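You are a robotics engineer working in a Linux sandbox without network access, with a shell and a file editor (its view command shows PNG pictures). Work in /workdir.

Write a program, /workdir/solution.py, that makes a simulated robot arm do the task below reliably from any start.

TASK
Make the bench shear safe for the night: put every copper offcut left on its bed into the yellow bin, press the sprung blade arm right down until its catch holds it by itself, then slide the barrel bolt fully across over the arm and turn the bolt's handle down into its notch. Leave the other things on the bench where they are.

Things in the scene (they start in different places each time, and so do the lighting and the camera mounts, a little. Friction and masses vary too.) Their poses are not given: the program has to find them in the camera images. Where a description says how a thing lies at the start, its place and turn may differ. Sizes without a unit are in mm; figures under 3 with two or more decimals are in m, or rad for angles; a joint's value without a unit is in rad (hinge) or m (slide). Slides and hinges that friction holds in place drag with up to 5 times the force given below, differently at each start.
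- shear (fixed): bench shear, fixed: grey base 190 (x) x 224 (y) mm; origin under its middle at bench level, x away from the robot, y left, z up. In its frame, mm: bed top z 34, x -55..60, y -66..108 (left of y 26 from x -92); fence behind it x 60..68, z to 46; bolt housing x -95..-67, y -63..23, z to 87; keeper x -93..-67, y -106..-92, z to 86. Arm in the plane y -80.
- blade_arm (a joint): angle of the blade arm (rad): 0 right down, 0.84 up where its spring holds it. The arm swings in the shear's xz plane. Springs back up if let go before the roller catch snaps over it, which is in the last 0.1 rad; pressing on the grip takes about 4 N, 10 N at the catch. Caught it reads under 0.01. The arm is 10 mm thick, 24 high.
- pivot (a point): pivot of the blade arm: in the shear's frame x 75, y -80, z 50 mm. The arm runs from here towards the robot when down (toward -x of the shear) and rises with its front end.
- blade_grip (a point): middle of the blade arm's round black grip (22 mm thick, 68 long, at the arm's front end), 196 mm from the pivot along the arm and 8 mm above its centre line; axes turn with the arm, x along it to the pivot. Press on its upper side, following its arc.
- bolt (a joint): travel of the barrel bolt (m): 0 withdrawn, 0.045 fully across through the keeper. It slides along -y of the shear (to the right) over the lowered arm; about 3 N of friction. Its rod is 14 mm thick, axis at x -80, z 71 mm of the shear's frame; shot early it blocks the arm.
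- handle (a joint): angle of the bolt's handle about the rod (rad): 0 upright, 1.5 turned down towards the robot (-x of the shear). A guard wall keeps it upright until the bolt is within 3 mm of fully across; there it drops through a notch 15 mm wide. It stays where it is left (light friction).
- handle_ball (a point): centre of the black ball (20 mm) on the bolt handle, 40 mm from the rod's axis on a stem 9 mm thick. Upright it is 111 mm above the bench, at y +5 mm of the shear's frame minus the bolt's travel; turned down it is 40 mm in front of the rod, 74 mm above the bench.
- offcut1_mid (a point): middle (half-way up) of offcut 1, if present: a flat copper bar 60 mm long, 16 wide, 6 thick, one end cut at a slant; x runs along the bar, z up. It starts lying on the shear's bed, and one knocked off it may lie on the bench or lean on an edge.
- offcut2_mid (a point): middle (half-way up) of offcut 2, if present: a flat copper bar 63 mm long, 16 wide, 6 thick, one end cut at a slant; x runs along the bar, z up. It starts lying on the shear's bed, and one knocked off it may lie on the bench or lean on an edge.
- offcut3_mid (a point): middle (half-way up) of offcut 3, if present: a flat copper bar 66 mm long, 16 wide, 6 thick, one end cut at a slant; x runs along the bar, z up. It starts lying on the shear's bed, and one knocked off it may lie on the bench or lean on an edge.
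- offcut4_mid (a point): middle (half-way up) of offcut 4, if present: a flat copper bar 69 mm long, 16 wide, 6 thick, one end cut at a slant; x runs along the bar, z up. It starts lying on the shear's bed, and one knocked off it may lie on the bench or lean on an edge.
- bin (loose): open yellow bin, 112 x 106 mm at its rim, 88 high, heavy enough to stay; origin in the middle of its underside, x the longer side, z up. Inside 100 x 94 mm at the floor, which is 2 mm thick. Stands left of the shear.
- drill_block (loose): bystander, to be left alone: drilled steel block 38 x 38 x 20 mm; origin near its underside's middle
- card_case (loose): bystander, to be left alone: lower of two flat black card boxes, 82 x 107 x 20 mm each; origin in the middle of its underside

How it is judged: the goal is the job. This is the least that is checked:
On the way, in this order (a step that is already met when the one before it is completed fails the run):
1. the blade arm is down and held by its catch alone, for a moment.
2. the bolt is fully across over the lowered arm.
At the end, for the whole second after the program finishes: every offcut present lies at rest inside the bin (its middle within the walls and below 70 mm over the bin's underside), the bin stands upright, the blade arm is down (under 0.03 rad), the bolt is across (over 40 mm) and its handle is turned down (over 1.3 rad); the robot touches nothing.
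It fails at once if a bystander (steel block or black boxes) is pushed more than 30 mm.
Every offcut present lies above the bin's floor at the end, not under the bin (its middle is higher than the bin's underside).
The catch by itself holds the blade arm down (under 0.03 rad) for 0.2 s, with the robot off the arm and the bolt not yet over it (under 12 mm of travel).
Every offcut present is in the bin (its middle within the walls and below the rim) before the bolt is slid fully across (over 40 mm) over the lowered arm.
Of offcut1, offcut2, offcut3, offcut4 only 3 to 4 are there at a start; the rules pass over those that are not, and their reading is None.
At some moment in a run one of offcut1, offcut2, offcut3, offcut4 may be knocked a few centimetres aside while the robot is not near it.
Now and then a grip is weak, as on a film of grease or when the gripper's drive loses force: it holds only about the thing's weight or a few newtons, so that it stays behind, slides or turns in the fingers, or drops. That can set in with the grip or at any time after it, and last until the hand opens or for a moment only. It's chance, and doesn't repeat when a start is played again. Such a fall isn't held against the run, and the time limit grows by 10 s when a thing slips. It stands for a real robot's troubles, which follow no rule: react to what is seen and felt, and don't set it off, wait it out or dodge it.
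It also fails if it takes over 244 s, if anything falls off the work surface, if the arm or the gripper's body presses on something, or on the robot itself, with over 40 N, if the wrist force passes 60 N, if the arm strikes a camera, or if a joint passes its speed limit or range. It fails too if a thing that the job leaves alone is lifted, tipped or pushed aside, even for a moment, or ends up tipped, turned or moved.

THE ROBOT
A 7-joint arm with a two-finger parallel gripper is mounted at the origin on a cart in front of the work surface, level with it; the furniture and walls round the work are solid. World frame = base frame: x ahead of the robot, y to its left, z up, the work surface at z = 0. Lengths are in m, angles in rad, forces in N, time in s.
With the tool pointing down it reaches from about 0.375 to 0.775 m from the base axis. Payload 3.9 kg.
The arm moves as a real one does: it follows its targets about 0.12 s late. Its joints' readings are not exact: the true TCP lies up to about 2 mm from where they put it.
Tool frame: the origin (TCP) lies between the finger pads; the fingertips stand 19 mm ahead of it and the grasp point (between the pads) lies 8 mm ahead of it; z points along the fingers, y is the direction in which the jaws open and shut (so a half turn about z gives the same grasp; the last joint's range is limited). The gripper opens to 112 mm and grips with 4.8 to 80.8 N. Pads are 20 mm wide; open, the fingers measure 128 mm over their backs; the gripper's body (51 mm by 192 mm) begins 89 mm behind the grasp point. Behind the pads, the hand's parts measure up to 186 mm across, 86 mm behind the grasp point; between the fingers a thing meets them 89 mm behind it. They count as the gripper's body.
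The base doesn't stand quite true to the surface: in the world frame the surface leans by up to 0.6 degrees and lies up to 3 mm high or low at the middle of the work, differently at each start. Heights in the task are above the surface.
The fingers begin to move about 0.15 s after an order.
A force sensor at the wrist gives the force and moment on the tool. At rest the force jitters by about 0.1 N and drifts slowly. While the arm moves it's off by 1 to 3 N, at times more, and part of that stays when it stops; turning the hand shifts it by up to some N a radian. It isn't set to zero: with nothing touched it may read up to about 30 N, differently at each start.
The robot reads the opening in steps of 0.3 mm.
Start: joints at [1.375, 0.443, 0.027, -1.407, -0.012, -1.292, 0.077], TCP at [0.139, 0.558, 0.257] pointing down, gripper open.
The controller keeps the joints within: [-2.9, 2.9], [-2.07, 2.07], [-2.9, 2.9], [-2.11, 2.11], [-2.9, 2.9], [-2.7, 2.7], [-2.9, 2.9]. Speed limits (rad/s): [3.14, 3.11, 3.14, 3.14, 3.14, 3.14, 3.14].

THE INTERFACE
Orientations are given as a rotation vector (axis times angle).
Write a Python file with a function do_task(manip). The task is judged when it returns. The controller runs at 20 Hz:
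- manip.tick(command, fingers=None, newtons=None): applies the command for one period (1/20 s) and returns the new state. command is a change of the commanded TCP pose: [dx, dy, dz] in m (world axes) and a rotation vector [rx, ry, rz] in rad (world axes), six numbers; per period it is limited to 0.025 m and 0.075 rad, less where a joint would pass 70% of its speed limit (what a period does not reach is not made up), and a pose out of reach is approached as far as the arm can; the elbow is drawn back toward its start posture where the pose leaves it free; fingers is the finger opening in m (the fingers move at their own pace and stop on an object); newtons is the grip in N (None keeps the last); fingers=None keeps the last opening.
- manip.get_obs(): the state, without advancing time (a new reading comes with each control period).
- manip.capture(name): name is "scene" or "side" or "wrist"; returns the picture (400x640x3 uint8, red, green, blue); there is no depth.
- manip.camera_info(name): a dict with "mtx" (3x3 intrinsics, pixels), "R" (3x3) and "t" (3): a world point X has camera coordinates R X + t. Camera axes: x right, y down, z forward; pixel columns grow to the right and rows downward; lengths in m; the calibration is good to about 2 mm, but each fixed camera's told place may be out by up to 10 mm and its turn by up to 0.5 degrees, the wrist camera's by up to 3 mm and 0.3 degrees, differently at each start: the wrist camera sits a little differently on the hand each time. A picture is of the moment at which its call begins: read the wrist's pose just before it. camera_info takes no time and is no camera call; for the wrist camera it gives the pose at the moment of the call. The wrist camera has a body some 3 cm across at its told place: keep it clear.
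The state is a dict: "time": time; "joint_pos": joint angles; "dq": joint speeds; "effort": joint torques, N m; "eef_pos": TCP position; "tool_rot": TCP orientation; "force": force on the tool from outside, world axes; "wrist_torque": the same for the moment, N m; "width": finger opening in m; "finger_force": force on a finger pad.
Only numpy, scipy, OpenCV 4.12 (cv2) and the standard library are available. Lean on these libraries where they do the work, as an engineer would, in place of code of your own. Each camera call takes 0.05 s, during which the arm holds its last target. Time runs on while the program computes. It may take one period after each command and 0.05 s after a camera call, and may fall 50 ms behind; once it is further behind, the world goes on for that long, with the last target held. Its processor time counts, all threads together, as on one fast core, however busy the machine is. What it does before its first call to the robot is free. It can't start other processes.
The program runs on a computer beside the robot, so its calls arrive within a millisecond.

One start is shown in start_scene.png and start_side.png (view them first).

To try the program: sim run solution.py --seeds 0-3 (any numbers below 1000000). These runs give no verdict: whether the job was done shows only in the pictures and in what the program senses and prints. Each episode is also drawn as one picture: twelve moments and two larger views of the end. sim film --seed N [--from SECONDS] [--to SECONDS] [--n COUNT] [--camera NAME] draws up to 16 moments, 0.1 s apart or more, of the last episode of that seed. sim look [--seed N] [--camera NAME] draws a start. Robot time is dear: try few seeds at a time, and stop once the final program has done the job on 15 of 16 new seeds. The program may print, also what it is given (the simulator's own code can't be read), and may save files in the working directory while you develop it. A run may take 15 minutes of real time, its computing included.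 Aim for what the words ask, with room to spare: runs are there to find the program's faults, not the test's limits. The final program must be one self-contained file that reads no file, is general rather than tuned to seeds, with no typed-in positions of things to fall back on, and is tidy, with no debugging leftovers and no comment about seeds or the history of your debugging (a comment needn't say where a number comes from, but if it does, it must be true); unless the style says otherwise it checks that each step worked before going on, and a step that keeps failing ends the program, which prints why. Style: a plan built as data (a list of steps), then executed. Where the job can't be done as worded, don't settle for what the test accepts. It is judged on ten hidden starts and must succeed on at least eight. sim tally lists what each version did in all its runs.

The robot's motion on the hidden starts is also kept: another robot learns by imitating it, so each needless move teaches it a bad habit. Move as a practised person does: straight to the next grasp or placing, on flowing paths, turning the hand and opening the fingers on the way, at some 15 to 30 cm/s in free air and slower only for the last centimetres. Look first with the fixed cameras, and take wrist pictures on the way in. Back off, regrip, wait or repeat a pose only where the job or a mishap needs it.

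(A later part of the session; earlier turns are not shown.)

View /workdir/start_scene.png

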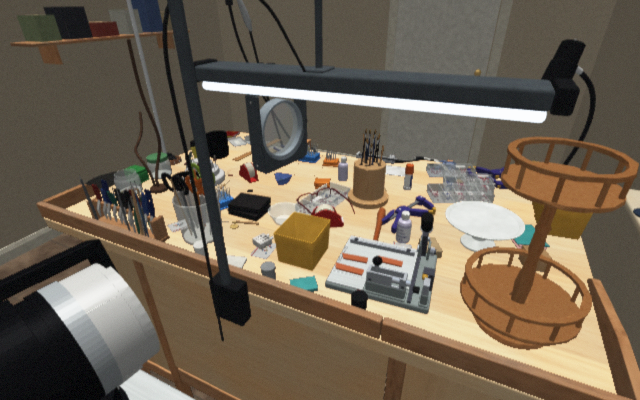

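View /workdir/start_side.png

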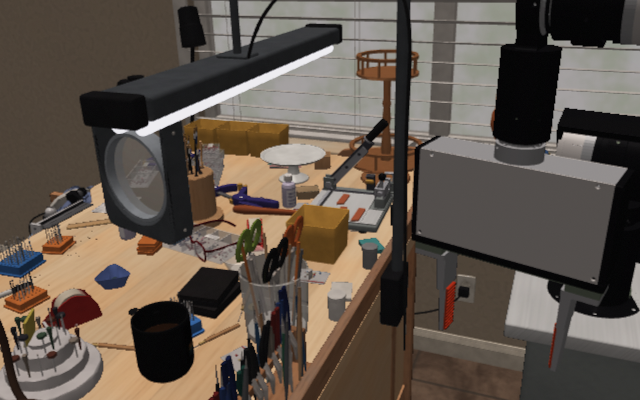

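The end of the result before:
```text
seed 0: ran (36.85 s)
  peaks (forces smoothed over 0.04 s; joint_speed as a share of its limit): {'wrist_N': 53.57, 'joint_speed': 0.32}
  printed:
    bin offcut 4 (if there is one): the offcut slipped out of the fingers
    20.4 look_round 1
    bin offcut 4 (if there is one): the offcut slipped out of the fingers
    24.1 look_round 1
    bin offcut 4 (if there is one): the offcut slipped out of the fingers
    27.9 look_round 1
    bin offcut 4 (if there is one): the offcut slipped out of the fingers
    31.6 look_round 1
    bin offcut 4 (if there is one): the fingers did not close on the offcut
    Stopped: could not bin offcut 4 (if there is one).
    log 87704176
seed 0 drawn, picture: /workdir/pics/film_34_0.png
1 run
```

```bash
cd /workdir; python3 an.py 87704176; python3 an.py 87704176 5 9.5;python3 an.py 87704176 18 21
```

View /workdir/d/a.png

```text
min clear 0.021485369804084904 28.35 gaps []
look_first 0.00 0.10 [0. 0.] 0.84 
   3.6 glance [ 563.4 -214.7    3.4 -242.1    0.1   -0.8] 0 [[-27.0, -4.0, 37.0], [16.0, -3.0, 37.0], [-42.0, 67.0, 37.0], [5.0, 72.0, 37.0]]
   4.1 glance [ 563.2 -215.4    4.1 -244.     0.1   -1. ] 0 [[-27.0, -4.0, 37.0], [16.0, -3.0, 37.0], [-42.0, 67.0, 37.0], [5.0, 71.0, 37.0]]
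choose_grasp 4.55 4.60 [3. 0.] 0.84 
   5.5 glance [ 565.8 -217.9    2.  -242.3    0.1   -1.1] 0 [[-27.0, -4.0, 37.0], [16.0, -3.0, 37.0], [-42.0, 67.0, 37.0], [5.0, 71.0, 37.0]]
pick 5.60 6.85 [3. 0.] 0.84 [ 541.6 -138.2   58.  1399.9  236.5  -40.8   30. ]
carry_to_bin 6.85 8.60 [3. 0.] 0.84 
choose_grasp 8.60 8.65 [3. 0.] 0.84 
   9.6 glance [ 566.3 -218.4    2.  -241.     0.1   -1.1] 0 [[-27.0, -4.0, 37.0], [16.0, -3.0, 37.0], [5.0, 71.0, 37.0]]
pick 9.75 10.95 [3. 0.] 0.84 [ 586.1 -155.8   58.4 1166.   294.1 -126.    30. ]
carry_to_bin 10.95 12.70 [3. 0.] 0.84 
choose_grasp 12.70 12.75 [3. 0.] 0.84 
   13.9 glance [ 565.2 -218.1    1.8 -243.9    0.1   -1.3] 0 [[-27.0, -4.0, 37.0], [16.0, -3.0, 37.0]]
pick 14.05 15.25 [3. 0.] 0.84 [ 537.6 -216.6   56.8 1312.7   77.3  -20.4   30. ]
carry_to_bin 15.25 17.25 [3. 0.] 0.84 
choose_grasp 17.25 17.30 [3. 0.] 0.84 
   18.5 glance [ 565.4 -218.5    2.2 -244.     0.2   -1.5] 0 [[16.0, -3.0, 37.0]]
pick 18.65 19.90 [3. 0.] 0.84 [ 579.4 -228.4   57.8 1227.9  150.7  -53.8   30. ]
carry_to_bin 19.90 20.25 [3. 0.] 0.84 
   20.9 glance [ 564.8 -218.3    2.3 -243.9    0.8   -1.7] 1 []
   21.4 glance [ 564.3 -217.8    2.2 -243.     1.3   -1.3] 0 [[18.0, -4.0, 37.0]]
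look_round 20.40 21.50 [3. 0.] 0.84 
choose_grasp 21.50 21.55 [3. 0.] 0.84 
   22.3 glance [ 565.  -218.5    2.4 -244.7    1.    -1. ] 0 [[18.0, -4.0, 37.0]]
pick 22.45 23.65 [3. 0.] 0.84 [ 581.  -227.9   57.4 1221.1   75.2  -27.4   30. ]
carry_to_bin 23.65 24.00 [3. 0.] 0.84 
   24.7 glance [ 564.8 -218.3    2.5 -244.1    1.7   -1.3] 1 []
   25.1 glance [ 564.2 -218.1    2.1 -244.9    2.1   -1.7] 0 [[19.0, -3.0, 37.0]]
look_round 24.15 25.25 [3. 0.] 0.84 
choose_grasp 25.25 25.30 [3. 0.] 0.84 
   26.1 glance [ 565.  -218.5    2.4 -244.5    2.    -1.7] 0 [[19.0, -3.0, 37.0]]
pick 26.20 27.40 [3. 0.] 0.84 [ 581.8 -227.8   57.4 1215.3   75.   -27.8   30. ]
carry_to_bin 27.40 27.75 [3. 0.] 0.84 
   28.4 glance [ 564.7 -218.2    2.4 -243.6    2.4   -1.9] 1 []
   28.9 glance [ 564.3 -217.9    2.3 -241.8    2.5   -2.6] 0 [[20.0, -3.0, 37.0]]
look_round 27.90 29.00 [3. 0.] 0.84 
choose_grasp 29.00 29.05 [3. 0.] 0.84 
   29.8 glance [ 565.  -218.5    2.3 -243.8    2.4   -2.3] 0 [[20.0, -3.0, 37.0]]
pick 29.95 31.15 [3. 0.] 0.84 [ 582.2 -229.3   57.9 1204.6  149.4  -57.3   30. ]
carry_to_bin 31.15 31.50 [3. 0.] 0.84 
   32.2 glance [ 564.7 -218.3    2.2 -243.9    2.6   -2.4] 1 []
   32.6 glance [ 564.3 -218.     2.1 -243.7    2.9   -2.8] 0 [[20.0, -3.0, 37.0]]
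look_round 31.65 32.75 [3. 0.] 0.84 
choose_grasp 32.75 32.80 [3. 0.] 0.84 
   33.5 glance [ 565.  -218.6    2.4 -243.9    2.6   -2.4] 0 [[20.0, -3.0, 37.0]]
pick 33.70 35.05 [3. 0.] 0.84 [ 582.1 -228.9   57.9 1207.7  149.6  -56.8   30. ]
min clear 0.021485369804084904 28.35 gaps []
5.00 [-78.5  33.2 232.1] err [  3.9   6.2 -20.4] F [0. 0. 0.] w 42.5 ff 0.0 cl 57
5.05 [-74.8  37.1 219.8] err [  3.7   6.3 -20.5] F [-0.9  0.2 -0.4] w 36.3 ff 0.0 cl 55
5.10 [-71.2  41.  207.5] err [  3.6   6.4 -20.7] F [-1.9  0.4 -0.9] w 32.1 ff 0.0 cl 53
5.15 [-67.7  44.9 195.1] err [  3.4   6.5 -20.8] F [-2.3 -0.4 -1.1] w 30.8 ff 0.0 cl 51
5.20 [-64.1  48.9 182.7] err [  3.3   6.4 -20.9] F [-0.6 -0.5 -0.7] w 30.3 ff 0.0 cl 48
5.25 [-60.5  53.  170.2] err [  3.2   6.3 -20.9] F [-0.6 -0.9  0.5] w 30.0 ff 0.0 cl 45
5.30 [-57.   57.3 157.8] err [  3.1   6.1 -20.9] F [-0.3  0.2 -0.4] w 30.0 ff 0.0 cl 42
5.35 [-53.5  61.3 145.4] err [  2.9   5.8 -20.7] F [-0.7  0.7  0.5] w 30.0 ff 0.0 cl 39
5.40 [-50.3  65.1 133.2] err [  2.5   5.3 -20.1] F [-1.6  1.1 -1.3] w 30.0 ff 0.0 cl 36
5.45 [-47.5  68.5 121.5] err [  1.9   4.4 -19.1] F [-1.1  0.6 -0.2] w 30.0 ff 0.0 cl 32
5.55 [-44.6  73.2 102.3] err [ 0.5  1.5 -9.5] F [-1.2  1.2 -0.6] w 30.0 ff 0.0 cl 27
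5.60 [-46.6  76.   98.4] err [  0.4   1.5 -12.1] F [-1.2  0.7  0.4] w 30.0 ff 0.0 cl 25
5.65 [-45.4  76.4  92.4] err [ -0.6   1.4 -13.3] F [-1.2  0.5  0.6] w 30.0 ff 0.0 cl 24
5.70 [-44.7  76.7  86. ] err [ -1.1   1.1 -13.1] F [-0.9  0.3  0.5] w 30.0 ff 0.0 cl 23
5.75 [-44.5  77.   79.4] err [ -1.    0.6 -12.2] F [-0.7  0.2  0.2] w 30.0 ff 0.0 cl 22
5.80 [-44.4  77.2  72.8] err [ -0.6   0.2 -10.9] F [-0.7  0.6 -0. ] w 30.0 ff 0.0 cl 21
5.85 [-44.2  77.1  66.6] err [-0.2 -0.2 -9.4] F [-0.9  0.4 -0.5] w 30.0 ff 0.0 cl 21
5.90 [-44.   76.9  61. ] err [ 0.1 -0.3 -8. ] F [-0.8 -0.2  0.1] w 30.0 ff 0.0 cl 21
5.95 [-43.6  76.7  56.1] err [ 0.2 -0.4 -6.8] F [-0.4  0.6 -0. ] w 30.0 ff 0.0 cl 22
6.00 [-43.2  76.5  51.8] err [ 0.2 -0.4 -5.6] F [-0.5  0.9 -0. ] w 30.0 ff 0.0 cl 23
6.05 [-43.   76.5  48.2] err [ 0.  -0.4 -4.5] F [-0.9  0.4 -0.3] w 30.0 ff 0.0 cl 23
6.10 [-42.9  76.6  45.4] err [-0.1 -0.5 -3.5] F [-0.9  0.8 -0.2] w 30.0 ff 0.0 cl 24
6.15 [-42.9  76.8  43.2] err [-0.1 -0.7 -3. ] F [-1.   0.5 -0.1] w 30.0 ff 0.0 cl 24
6.20 [-42.8  77.   41.6] err [-0.2 -1.  -2.5] F [-1.   0.4 -0. ] w 30.0 ff 0.0 cl 25
6.25 [-42.7  77.4  40.3] err [-0.2 -1.3 -2.1] F [-1.1  0.5 -0.2] w 30.0 ff 0.0 cl 25
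6.30 [-42.7  77.3  39.4] err [-0.2 -1.2 -1.6] F [-1.2  0.3 -0.2] w 30.0 ff 0.0 cl 25
6.35 [-42.8  77.1  38.9] err [-0.2 -1.  -1.2] F [-1.   0.5  0. ] w 30.0 ff 0.0 cl 26
6.40 [-42.8  76.9  38.6] err [-0.2 -0.8 -1. ] F [-1.   0.5 -0.1] w 30.0 ff 0.0 cl 26
6.45 [-42.8  76.8  38.3] err [-0.1 -0.7 -0.7] F [-1.   0.6 -0. ] w 30.0 ff 0.0 cl 26
6.50 [-42.9  76.7  38.1] err [-0.1 -0.7 -0.5] F [-1.1  0.6  0. ] w 30.0 ff 0.0 cl 26
6.55 [-43.   76.6  37.9] err [ 0.  -0.6 -0.3] F [-1.1  0.4  0. ] w 30.0 ff 0.0 cl 27
6.60 [-43.1  76.6  37.7] err [ 0.1 -0.6 -0.1] F [-1.   0.4  0. ] w 30.0 ff 0.0 cl 27
6.65 [-43.2  76.6  37.5] err [ 0.2 -0.5  0.1] F [-0.9  0.5 -0.1] w 27.4 ff 0.0 cl 27
6.70 [-43.3  76.5  37.4] err [ 0.3 -0.5  0.2] F [-0.9  0.6  0.1] w 22.2 ff 0.0 cl 27
6.75 [-43.3  76.5  37.2] err [ 0.3 -0.5  0.4] F [-0.8  0.8  0.2] w 16.4 ff 0.5 cl 28
6.80 [-43.3  76.5  37.1] err [ 0.3 -0.5  0.5] F [-1.4  0.5  4.6] w 14.6 ff 25.0 cl 28
6.85 [-43.3  76.5  37.1] err [ 0.3 -0.5  0.5] F [-2.1  0.6  8.1] w 14.6 ff 25.0 cl 28
6.90 [-43.3  76.5  37. ] err [ 0.3 -0.5  0.6] F [-3.2  0.4 11.7] w 14.6 ff 25.0 cl 28
6.95 [-43.3  76.5  37. ] err [ 0.3 -0.5  1.1] F [-4.2  0.7 14.8] w 14.6 ff 25.1 cl 29
7.00 [-43.2  76.5  37. ] err [ 0.2 -0.5  2.6] F [-4.   1.2 12.2] w 14.6 ff 25.0 cl 29
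7.05 [-43.   76.3  37.3] err [-0.  -0.3  5.3] F [-1.5  0.4 -1.1] w 14.6 ff 25.0 cl 29
7.10 [-43.2  76.1  38.8] err [ 0.1 -0.1  8.3] F [-0.3  0.6 -1.4] w 14.6 ff 25.0 cl 29
7.15 [-45.   76.3  42.1] err [ 1.9 -0.3 11. ] F [-0.6  0.9 -1. ] w 14.6 ff 25.0 cl 29
7.20 [-46.8  76.6  47.3] err [ 3.7 -0.2 12.8] F [-1.9  0.6 -1.7] w 14.6 ff 25.0 cl 29
7.25 [-46.9  76.7  54.6] err [ 3.7  1.3 13.1] F [-1.7  0.8 -1.8] w 14.6 ff 25.0 cl 29
7.30 [-45.9  76.7  63. ] err [ 2.5  4.8 12.3] F [-1.  -0.5 -1.1] w 14.6 ff 25.0 cl 29
7.35 [-44.8  78.2  71.6] err [ 1.2  8.9 11.2] F [-0.2 -0.9 -0. ] w 14.6 ff 25.0 cl 30
7.40 [-44.3  82.7  80.2] err [ 0.2 12.4 10.4] F [-1.  -0.7  0.2] w 14.6 ff 25.0 cl 30
7.45 [-44.   89.8  88.7] err [-0.6 14.9  9.6] F [-1.7  0.4 -0.7] w 14.6 ff 25.0 cl 31
7.50 [-43.2  98.6  97.2] err [-1.9 16.7  8.8] F [-1.3 -0.3 -0.5] w 14.6 ff 25.0 cl 33
7.55 [-42.3 109.  105.8] err [-3.4 17.4  7.7] F [-0.3  0.4 -0.7] w 14.6 ff 25.0 cl 37
7.60 [-41.7 120.2 114. ] err [-4.6 17.6  6.1] F [-0.7  0.5 -0.6] w 14.6 ff 25.0 cl 43
7.65 [-41.9 131.8 121. ] err [-5.  17.7  4.3] F [-1.2 -0.3 -0.3] w 14.6 ff 25.0 cl 48
7.70 [-43.1 143.8 126.8] err [-4.6 18.1  2.3] F [-0.8  0.6 -0.5] w 14.6 ff 25.0 cl 45
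7.75 [-45.  156.1 131.1] err [-3.4 18.5  0.1] F [-2.2  0.3  0.5] w 14.6 ff 25.0 cl 42
7.80 [-46.  168.8 133.9] err [-3.3 19.  -1.7] F [-1.   0.9  0.2] w 14.6 ff 25.0 cl 41
7.85 [-46.6 181.7 135.3] err [-3.3 18.7 -3.4] F [-0.5  0.8  0.3] w 14.6 ff 25.0 cl 38
7.90 [-47.3 194.3 135.5] err [-3.2 17.  -5. ] F [-1.2  1.8  0.6] w 14.6 ff 25.0 cl 37
7.95 [-48.  205.7 134.5] err [-3.  13.8 -6.8] F [-1.5  1.7  0.4] w 14.6 ff 25.0 cl 36
8.00 [-48.6 215.1 132.6] err [-2.7 10.  -9.3] F [-1.7  1.4 -0.2] w 14.6 ff 25.0 cl 37
8.05 [-48.5 222.  130.4] err [ -2.8   6.1 -13. ] F [-1.3  2.1  0.1] w 14.6 ff 25.0 cl 36
8.10 [-48.4 226.3 126.5] err [ -2.9   2.9 -16. ] F [-1.1  1.8  0.7] w 14.6 ff 25.0 cl 36
8.15 [-48.3 228.1 120.7] err [ -3.    1.1 -17.7] F [-1.6  0.8 -0. ] w 14.6 ff 25.0 cl 35
8.20 [-48.2 228.3 113.7] err [ -3.1   0.8 -18.1] F [-1.6  1.  -0.1] w 14.6 ff 25.0 cl 35
8.25 [-48.2 228.1 106.3] err [ -3.1   1.  -17.5] F [-0.7  0.3 -0.7] w 14.6 ff 25.0 cl 35
8.30 [-48.4 228.   99.1] err [ -3.    1.1 -16. ] F [-0.4  0.3 -0.6] w 14.6 ff 25.0 cl 35
8.35 [-48.9 228.4  92.2] err [ -2.5   0.7 -13.3] F [-1.2 -0.2 -0.6] w 14.6 ff 25.0 cl 35
8.40 [-49.7 229.   86.2] err [ -1.7   0.  -10. ] F [-0.9  0.4 -0.8] w 14.6 ff 25.0 cl 35
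8.45 [-50.5 229.5  81.6] err [-1.  -0.4 -6.8] F [-1.5  0.4 -1.2] w 14.6 ff 25.0 cl 35
8.50 [-51.  229.8  78.7] err [-0.5 -0.7 -4.2] F [-1.   0.7 -1.2] w 14.6 ff 25.0 cl 34
8.55 [-51.2 230.   77.2] err [-0.3 -0.9 -2.7] F [-1.   0.5 -0.6] w 17.2 ff 0.0 cl 34
8.60 [-51.2 230.1  76.5] err [-0.3 -1.  -2.1] F [-0.9  0.4 -0.3] w 22.4 ff 0.0 cl 34
8.65 [-51.2 230.3  76.3] err [-0.4 -1.2 -1.9] F [-0.9  0.3 -0.2] w 27.1 ff 0.0 cl 34
8.70 [-51.2 230.4  76.2] err [-0.3 -1.3 -1.8] F [-0.9  0.4 -0.1] w 29.0 ff 0.0 cl 34
8.75 [-51.3 230.5  76.2] err [-0.3 -1.4 -0.8] F [-0.9  0.5 -0.1] w 29.8 ff 0.0 cl 34
8.80 [-51.3 230.6  76.2] err [-0.3 -1.5  1.9] F [-0.9  0.5 -0. ] w 29.8 ff 0.0 cl 34
8.85 [-52.2 230.5  76.2] err [ 0.7 -1.6  7. ] F [-0.4  0.7 -1.3] w 30.0 ff 0.0 cl 34
8.90 [-55.  230.1  77.8] err [ 3.9 -2.5 12.2] F [-1.7  0.3 -2.2] w 30.0 ff 0.0 cl 35
8.95 [-55.7 229.2  82.9] err [ 5.5 -4.8 14.5] F [-2.7  0.5 -1.8] w 30.0 ff 0.0 cl 35
9.00 [-53.8 226.8  90.3] err [ 5.8 -8.  13.7] F [-1.4  1.1  0.4] w 30.0 ff 0.0 cl 38
9.05 [-50.9 222.1  97.5] err [  5.9 -11.5  11.1] F [-1.7  0.8  1. ] w 30.0 ff 0.0 cl 42
9.10 [-47.6 215.4 103.3] err [  6.4 -15.4   7.5] F [-1.7  1.4  1. ] w 30.0 ff 0.0 cl 48
9.15 [-43.8 206.4 107.1] err [  6.9 -18.3   4.2] F [-0.9  1.7 -0.6] w 30.0 ff 0.0 cl 47
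9.20 [-39.1 195.5 110.5] err [  6.8 -19.9   0.2] F [-0.9  0.6  0.1] w 30.0 ff 0.0 cl 44
9.25 [-34.  183.3 112.5] err [  6.3 -20.3  -2.6] F [-0.9  0.8  0.9] w 30.0 ff 0.0 cl 43
9.30 [-29.2 170.5 112.7] err [  6.  -20.   -4.1] F [-1.1  0.3 -0. ] w 30.0 ff 0.0 cl 42
9.35 [-24.6 157.5 111.9] err [  5.9 -19.4  -4.7] F [-0.6  0.7  0.1] w 30.0 ff 0.0 cl 43
9.40 [-20.1 144.3 110.4] err [  5.9 -18.8  -4.9] F [-1.8  0.3  1.1] w 30.0 ff 0.0 cl 37
9.45 [-15.7 131.  108.8] err [  6.  -18.   -4.9] F [-0.8  0.7  0.7] w 30.0 ff 0.0 cl 33
9.50 [-11.3 117.8 107. ] err [  5.9 -16.7  -5. ] F [-1.5  0.   0.4] w 30.0 ff 0.0 cl 31
min clear 0.021485369804084904 28.35 gaps []
18.00 [-28.  151.3 111.6] err [  5.5 -23.8  -3.9] F [0. 0. 0.] w 30.0 ff 0.0 cl 42
18.05 [-24.1 138.3 110.6] err [  5.5 -23.7  -3.9] F [ 0.4 -0.7  0.5] w 30.0 ff 0.0 cl 41
18.10 [-20.2 125.3 109.4] err [  5.4 -23.7  -3.9] F [ 0.2 -0.8  0.1] w 30.0 ff 0.0 cl 38
18.15 [-16.2 112.4 108.3] err [  5.3 -23.7  -3.8] F [ 0.  -0.7 -0.2] w 30.0 ff 0.0 cl 33
18.20 [-12.2  99.5 107.2] err [  5.2 -23.7  -3.8] F [ 0.7 -1.5 -0.6] w 30.0 ff 0.0 cl 30
18.25 [ -8.2  86.6 106.1] err [  5.  -23.8  -3.8] F [ 0.2 -1.4 -0.4] w 30.0 ff 0.0 cl 28
18.30 [ -4.1  73.7 105. ] err [  4.9 -23.8  -3.8] F [ 1.5 -0.4  0.5] w 30.0 ff 0.0 cl 28
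18.35 [ -0.1  60.8 103.9] err [  4.7 -23.9  -3.8] F [ 1.3 -0.3  1. ] w 30.0 ff 0.0 cl 30
18.40 [  3.9  48.  102.8] err [  4.4 -23.2  -4.1] F [ 1.  -0.2  0.7] w 30.0 ff 0.0 cl 34
18.45 [  7.7  35.8 101.2] err [  3.7 -21.5  -4.8] F [ 0.6 -1.   0.7] w 30.0 ff 0.0 cl 40
18.50 [11.1 24.9 99. ] err [  2.7 -18.6  -6.1] F [ 1.  -1.4  0.5] w 30.0 ff 0.0 cl 43
18.60 [14.9  8.5 91.8] err [ 0.5 -7.7 -3.8] F [ 0.5 -1.4 -0. ] w 30.0 ff 0.0 cl 49
18.65 [14.5  4.9 87.8] err [ 1.4 -6.5 -6.2] F [ 1.2 -0.7  0.2] w 30.0 ff 0.0 cl 53
18.70 [13.9  2.1 83.5] err [ 2.2 -4.6 -8.2] F [ 0.2 -0.7  0.1] w 30.0 ff 0.0 cl 55
18.75 [15.5 -0.4 78.8] err [ 0.7 -2.3 -9.5] F [ 0.8 -0.9  0.7] w 30.0 ff 0.0 cl 56
18.80 [17.5 -2.3 73.7] err [ -1.3  -0.4 -10. ] F [ 1.4 -0.1  0.9] w 30.0 ff 0.0 cl 57
18.85 [17.8 -3.6 68.1] err [-1.6  0.7 -9.4] F [ 0.8 -0.5  0.1] w 30.0 ff 0.0 cl 54
18.90 [17.3 -3.9 62.5] err [-1.  1. -8.] F [ 1.  -0.5  0. ] w 30.0 ff 0.0 cl 52
18.95 [16.9 -3.6 57.4] err [-0.5  0.6 -6.7] F [ 0.8 -0.1 -0.3] w 30.0 ff 0.0 cl 50
19.00 [16.7 -3.3 53. ] err [-0.3  0.2 -5.7] F [ 0.9 -1.  -0.2] w 30.0 ff 0.0 cl 49
19.05 [16.6 -3.  49.3] err [-0.2 -0.1 -4.9] F [ 1.  -0.7  0.1] w 30.0 ff 0.0 cl 48
19.10 [16.6 -2.9 46.2] err [-0.2 -0.2 -4. ] F [ 0.9 -0.6  0.1] w 30.0 ff 0.0 cl 47
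19.15 [16.5 -2.9 43.7] err [-0.1 -0.2 -3.3] F [ 0.9 -0.8  0.2] w 30.0 ff 0.0 cl 47
19.20 [16.5 -2.9 41.8] err [-0.1 -0.2 -2.8] F [ 0.7 -0.6  0.4] w 30.0 ff 0.0 cl 47
19.25 [16.5 -2.9 40.2] err [-0.1 -0.2 -2.3] F [ 0.6 -0.5  0.2] w 30.0 ff 0.0 cl 46
19.30 [16.5 -2.9 39.1] err [-0.1 -0.2 -1.9] F [ 0.6 -0.6  0.1] w 30.0 ff 0.0 cl 46
19.35 [16.5 -2.9 38.3] err [-0.1 -0.2 -1.4] F [ 0.9 -0.6 -0.1] w 30.0 ff 0.0 cl 46
19.40 [16.5 -2.9 37.9] err [-0.1 -0.2 -1.1] F [ 0.8 -0.7 -0. ] w 30.0 ff 0.0 cl 46
19.45 [16.5 -2.9 37.7] err [-0.1 -0.2 -0.9] F [ 0.8 -0.5  0.3] w 30.0 ff 0.0 cl 46
19.50 [16.5 -2.8 37.6] err [-0.1 -0.2 -0.8] F [ 0.9 -0.5  0.3] w 30.0 ff 0.0 cl 46
19.55 [16.5 -2.8 37.5] err [-0.1 -0.3 -0.7] F [ 0.9 -0.5  0.2] w 30.0 ff 0.0 cl 46
19.60 [16.5 -2.8 37.4] err [-0.1 -0.3 -0.6] F [ 1.1 -0.4  0.3] w 30.0 ff 0.0 cl 46
19.65 [16.4 -2.8 37.4] err [-0.1 -0.3 -0.5] F [ 1.  -0.4  0.4] w 27.4 ff 0.0 cl 46
19.70 [16.4 -2.8 37.3] err [-0.  -0.3 -0.5] F [ 1.  -0.4  0.1] w 22.2 ff 0.0 cl 46
19.75 [16.4 -2.8 37.2] err [ 0.  -0.3 -0.4] F [ 0.9 -0.5  0.3] w 16.4 ff 0.0 cl 46
19.80 [16.4 -2.8 37.3] err [-0.1 -0.3 -0.5] F [-3.6  0.3 16.4] w 12.0 ff 28.3 cl 46
19.85 [16.5 -2.8 37.4] err [-0.1 -0.3 -0.6] F [-1.8  0.2 19.1] w 11.5 ff 29.5 cl 46
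19.90 [16.5 -2.8 37.4] err [-0.2 -0.3 -0.5] F [-2.6  0.3 20. ] w 11.5 ff 29.9 cl 46
19.95 [16.5 -2.8 37.4] err [-0.2 -0.3 -0.5] F [-3.3  0.4 21. ] w 11.5 ff 30.3 cl 46
20.00 [16.6 -2.8 37.3] err [-0.2 -0.3 -0. ] F [-2.7  0.4 21. ] w 11.5 ff 30.3 cl 46
20.05 [16.6 -2.8 37.3] err [-0.2 -0.2  1.5] F [-3.6  0.5 21.9] w 11.5 ff 30.7 cl 46
20.10 [16.7 -2.8 37.4] err [-0.3 -0.2  4.4] F [ 0.4 -0.1 15. ] w 11.5 ff 28.0 cl 46
20.15 [16.3 -2.8 38. ] err [ 0.1 -0.3  8.3] F [ 2.7 -1.   3.9] w 11.0 ff 22.1 cl 46
20.20 [14.1 -2.4 40.1] err [ 2.2 -0.6 12.2] F [ 1.  -0.9  1.6] w 4.7 ff 5.0 cl 47
20.25 [12.4 -2.  44. ] err [ 3.7 -0.7 15.2] F [ 0.3 -0.6 -1.3] w 1.6 ff 0.0 cl 48
20.30 [12.1 -1.7 50.4] err [ 3.6  0.5 15.9] F [ 0.7 -0.2 -0.6] w 0.5 ff 0.0 cl 50
20.35 [12.6 -1.4 58.3] err [ 2.5  2.5 14.5] F [ 0.8 -0.5 -0.2] w 0.5 ff 0.0 cl 52
20.40 [13.  -1.2 66.6] err [ 1.4  4.6 12.1] F [ 1.  -0.4  0.7] w 0.5 ff 0.0 cl 56
20.45 [13.1 -0.5 74.4] err [0.9 5.3 9.5] F [ 0.5 -0.4  0.5] w 3.1 ff 0.0 cl 60
20.50 [13.1  0.6 81.3] err [0.5 4.4 7.7] F [ 0.6 -0.8  0.3] w 8.1 ff 0.0 cl 60
20.55 [13.   1.6 87.6] err [0.1 2.1 7.2] F [ 1.  -0.2 -0. ] w 14.1 ff 0.0 cl 54
20.60 [12.3  1.7 93.8] err [-0.7 -0.1  8.4] F [ 1.8 -0.4 -0.3] w 20.1 ff 0.0 cl 49
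20.65 [ 11.1   1.4 100.8] err [-2.  -2.2 10.4] F [ 1.6 -1.  -0.8] w 25.8 ff 0.0 cl 43
20.70 [  9.2   1.2 109.1] err [-3.7 -3.4 12.8] F [ 2.2 -0.1 -1.5] w 28.7 ff 0.0 cl 38
20.75 [  6.1   0.3 119.1] err [-5.3 -3.5 14.7] F [ 0.4 -0.7 -1.9] w 29.5 ff 0.0 cl 32
20.80 [  2.8  -1.1 131.1] err [-7.1 -2.9 15.2] F [ 1.  -1.2 -0.3] w 29.8 ff 0.0 cl 28
20.85 [ -0.7  -2.3 144.1] err [-8.5 -2.5 14.7] F [ 1.4 -0.9  0.7] w 30.0 ff 0.0 cl 27
20.90 [ -4.6  -3.2 157.5] err [-9.6 -2.4 13.8] F [ 1.2 -0.7 -0.6] w 30.0 ff 0.0 cl 28
20.95 [ -9.1  -3.9 170.7] err [-10.1  -2.4  13.1] F [ 0.6 -1.3  0.6] w 30.0 ff 0.0 cl 31
```

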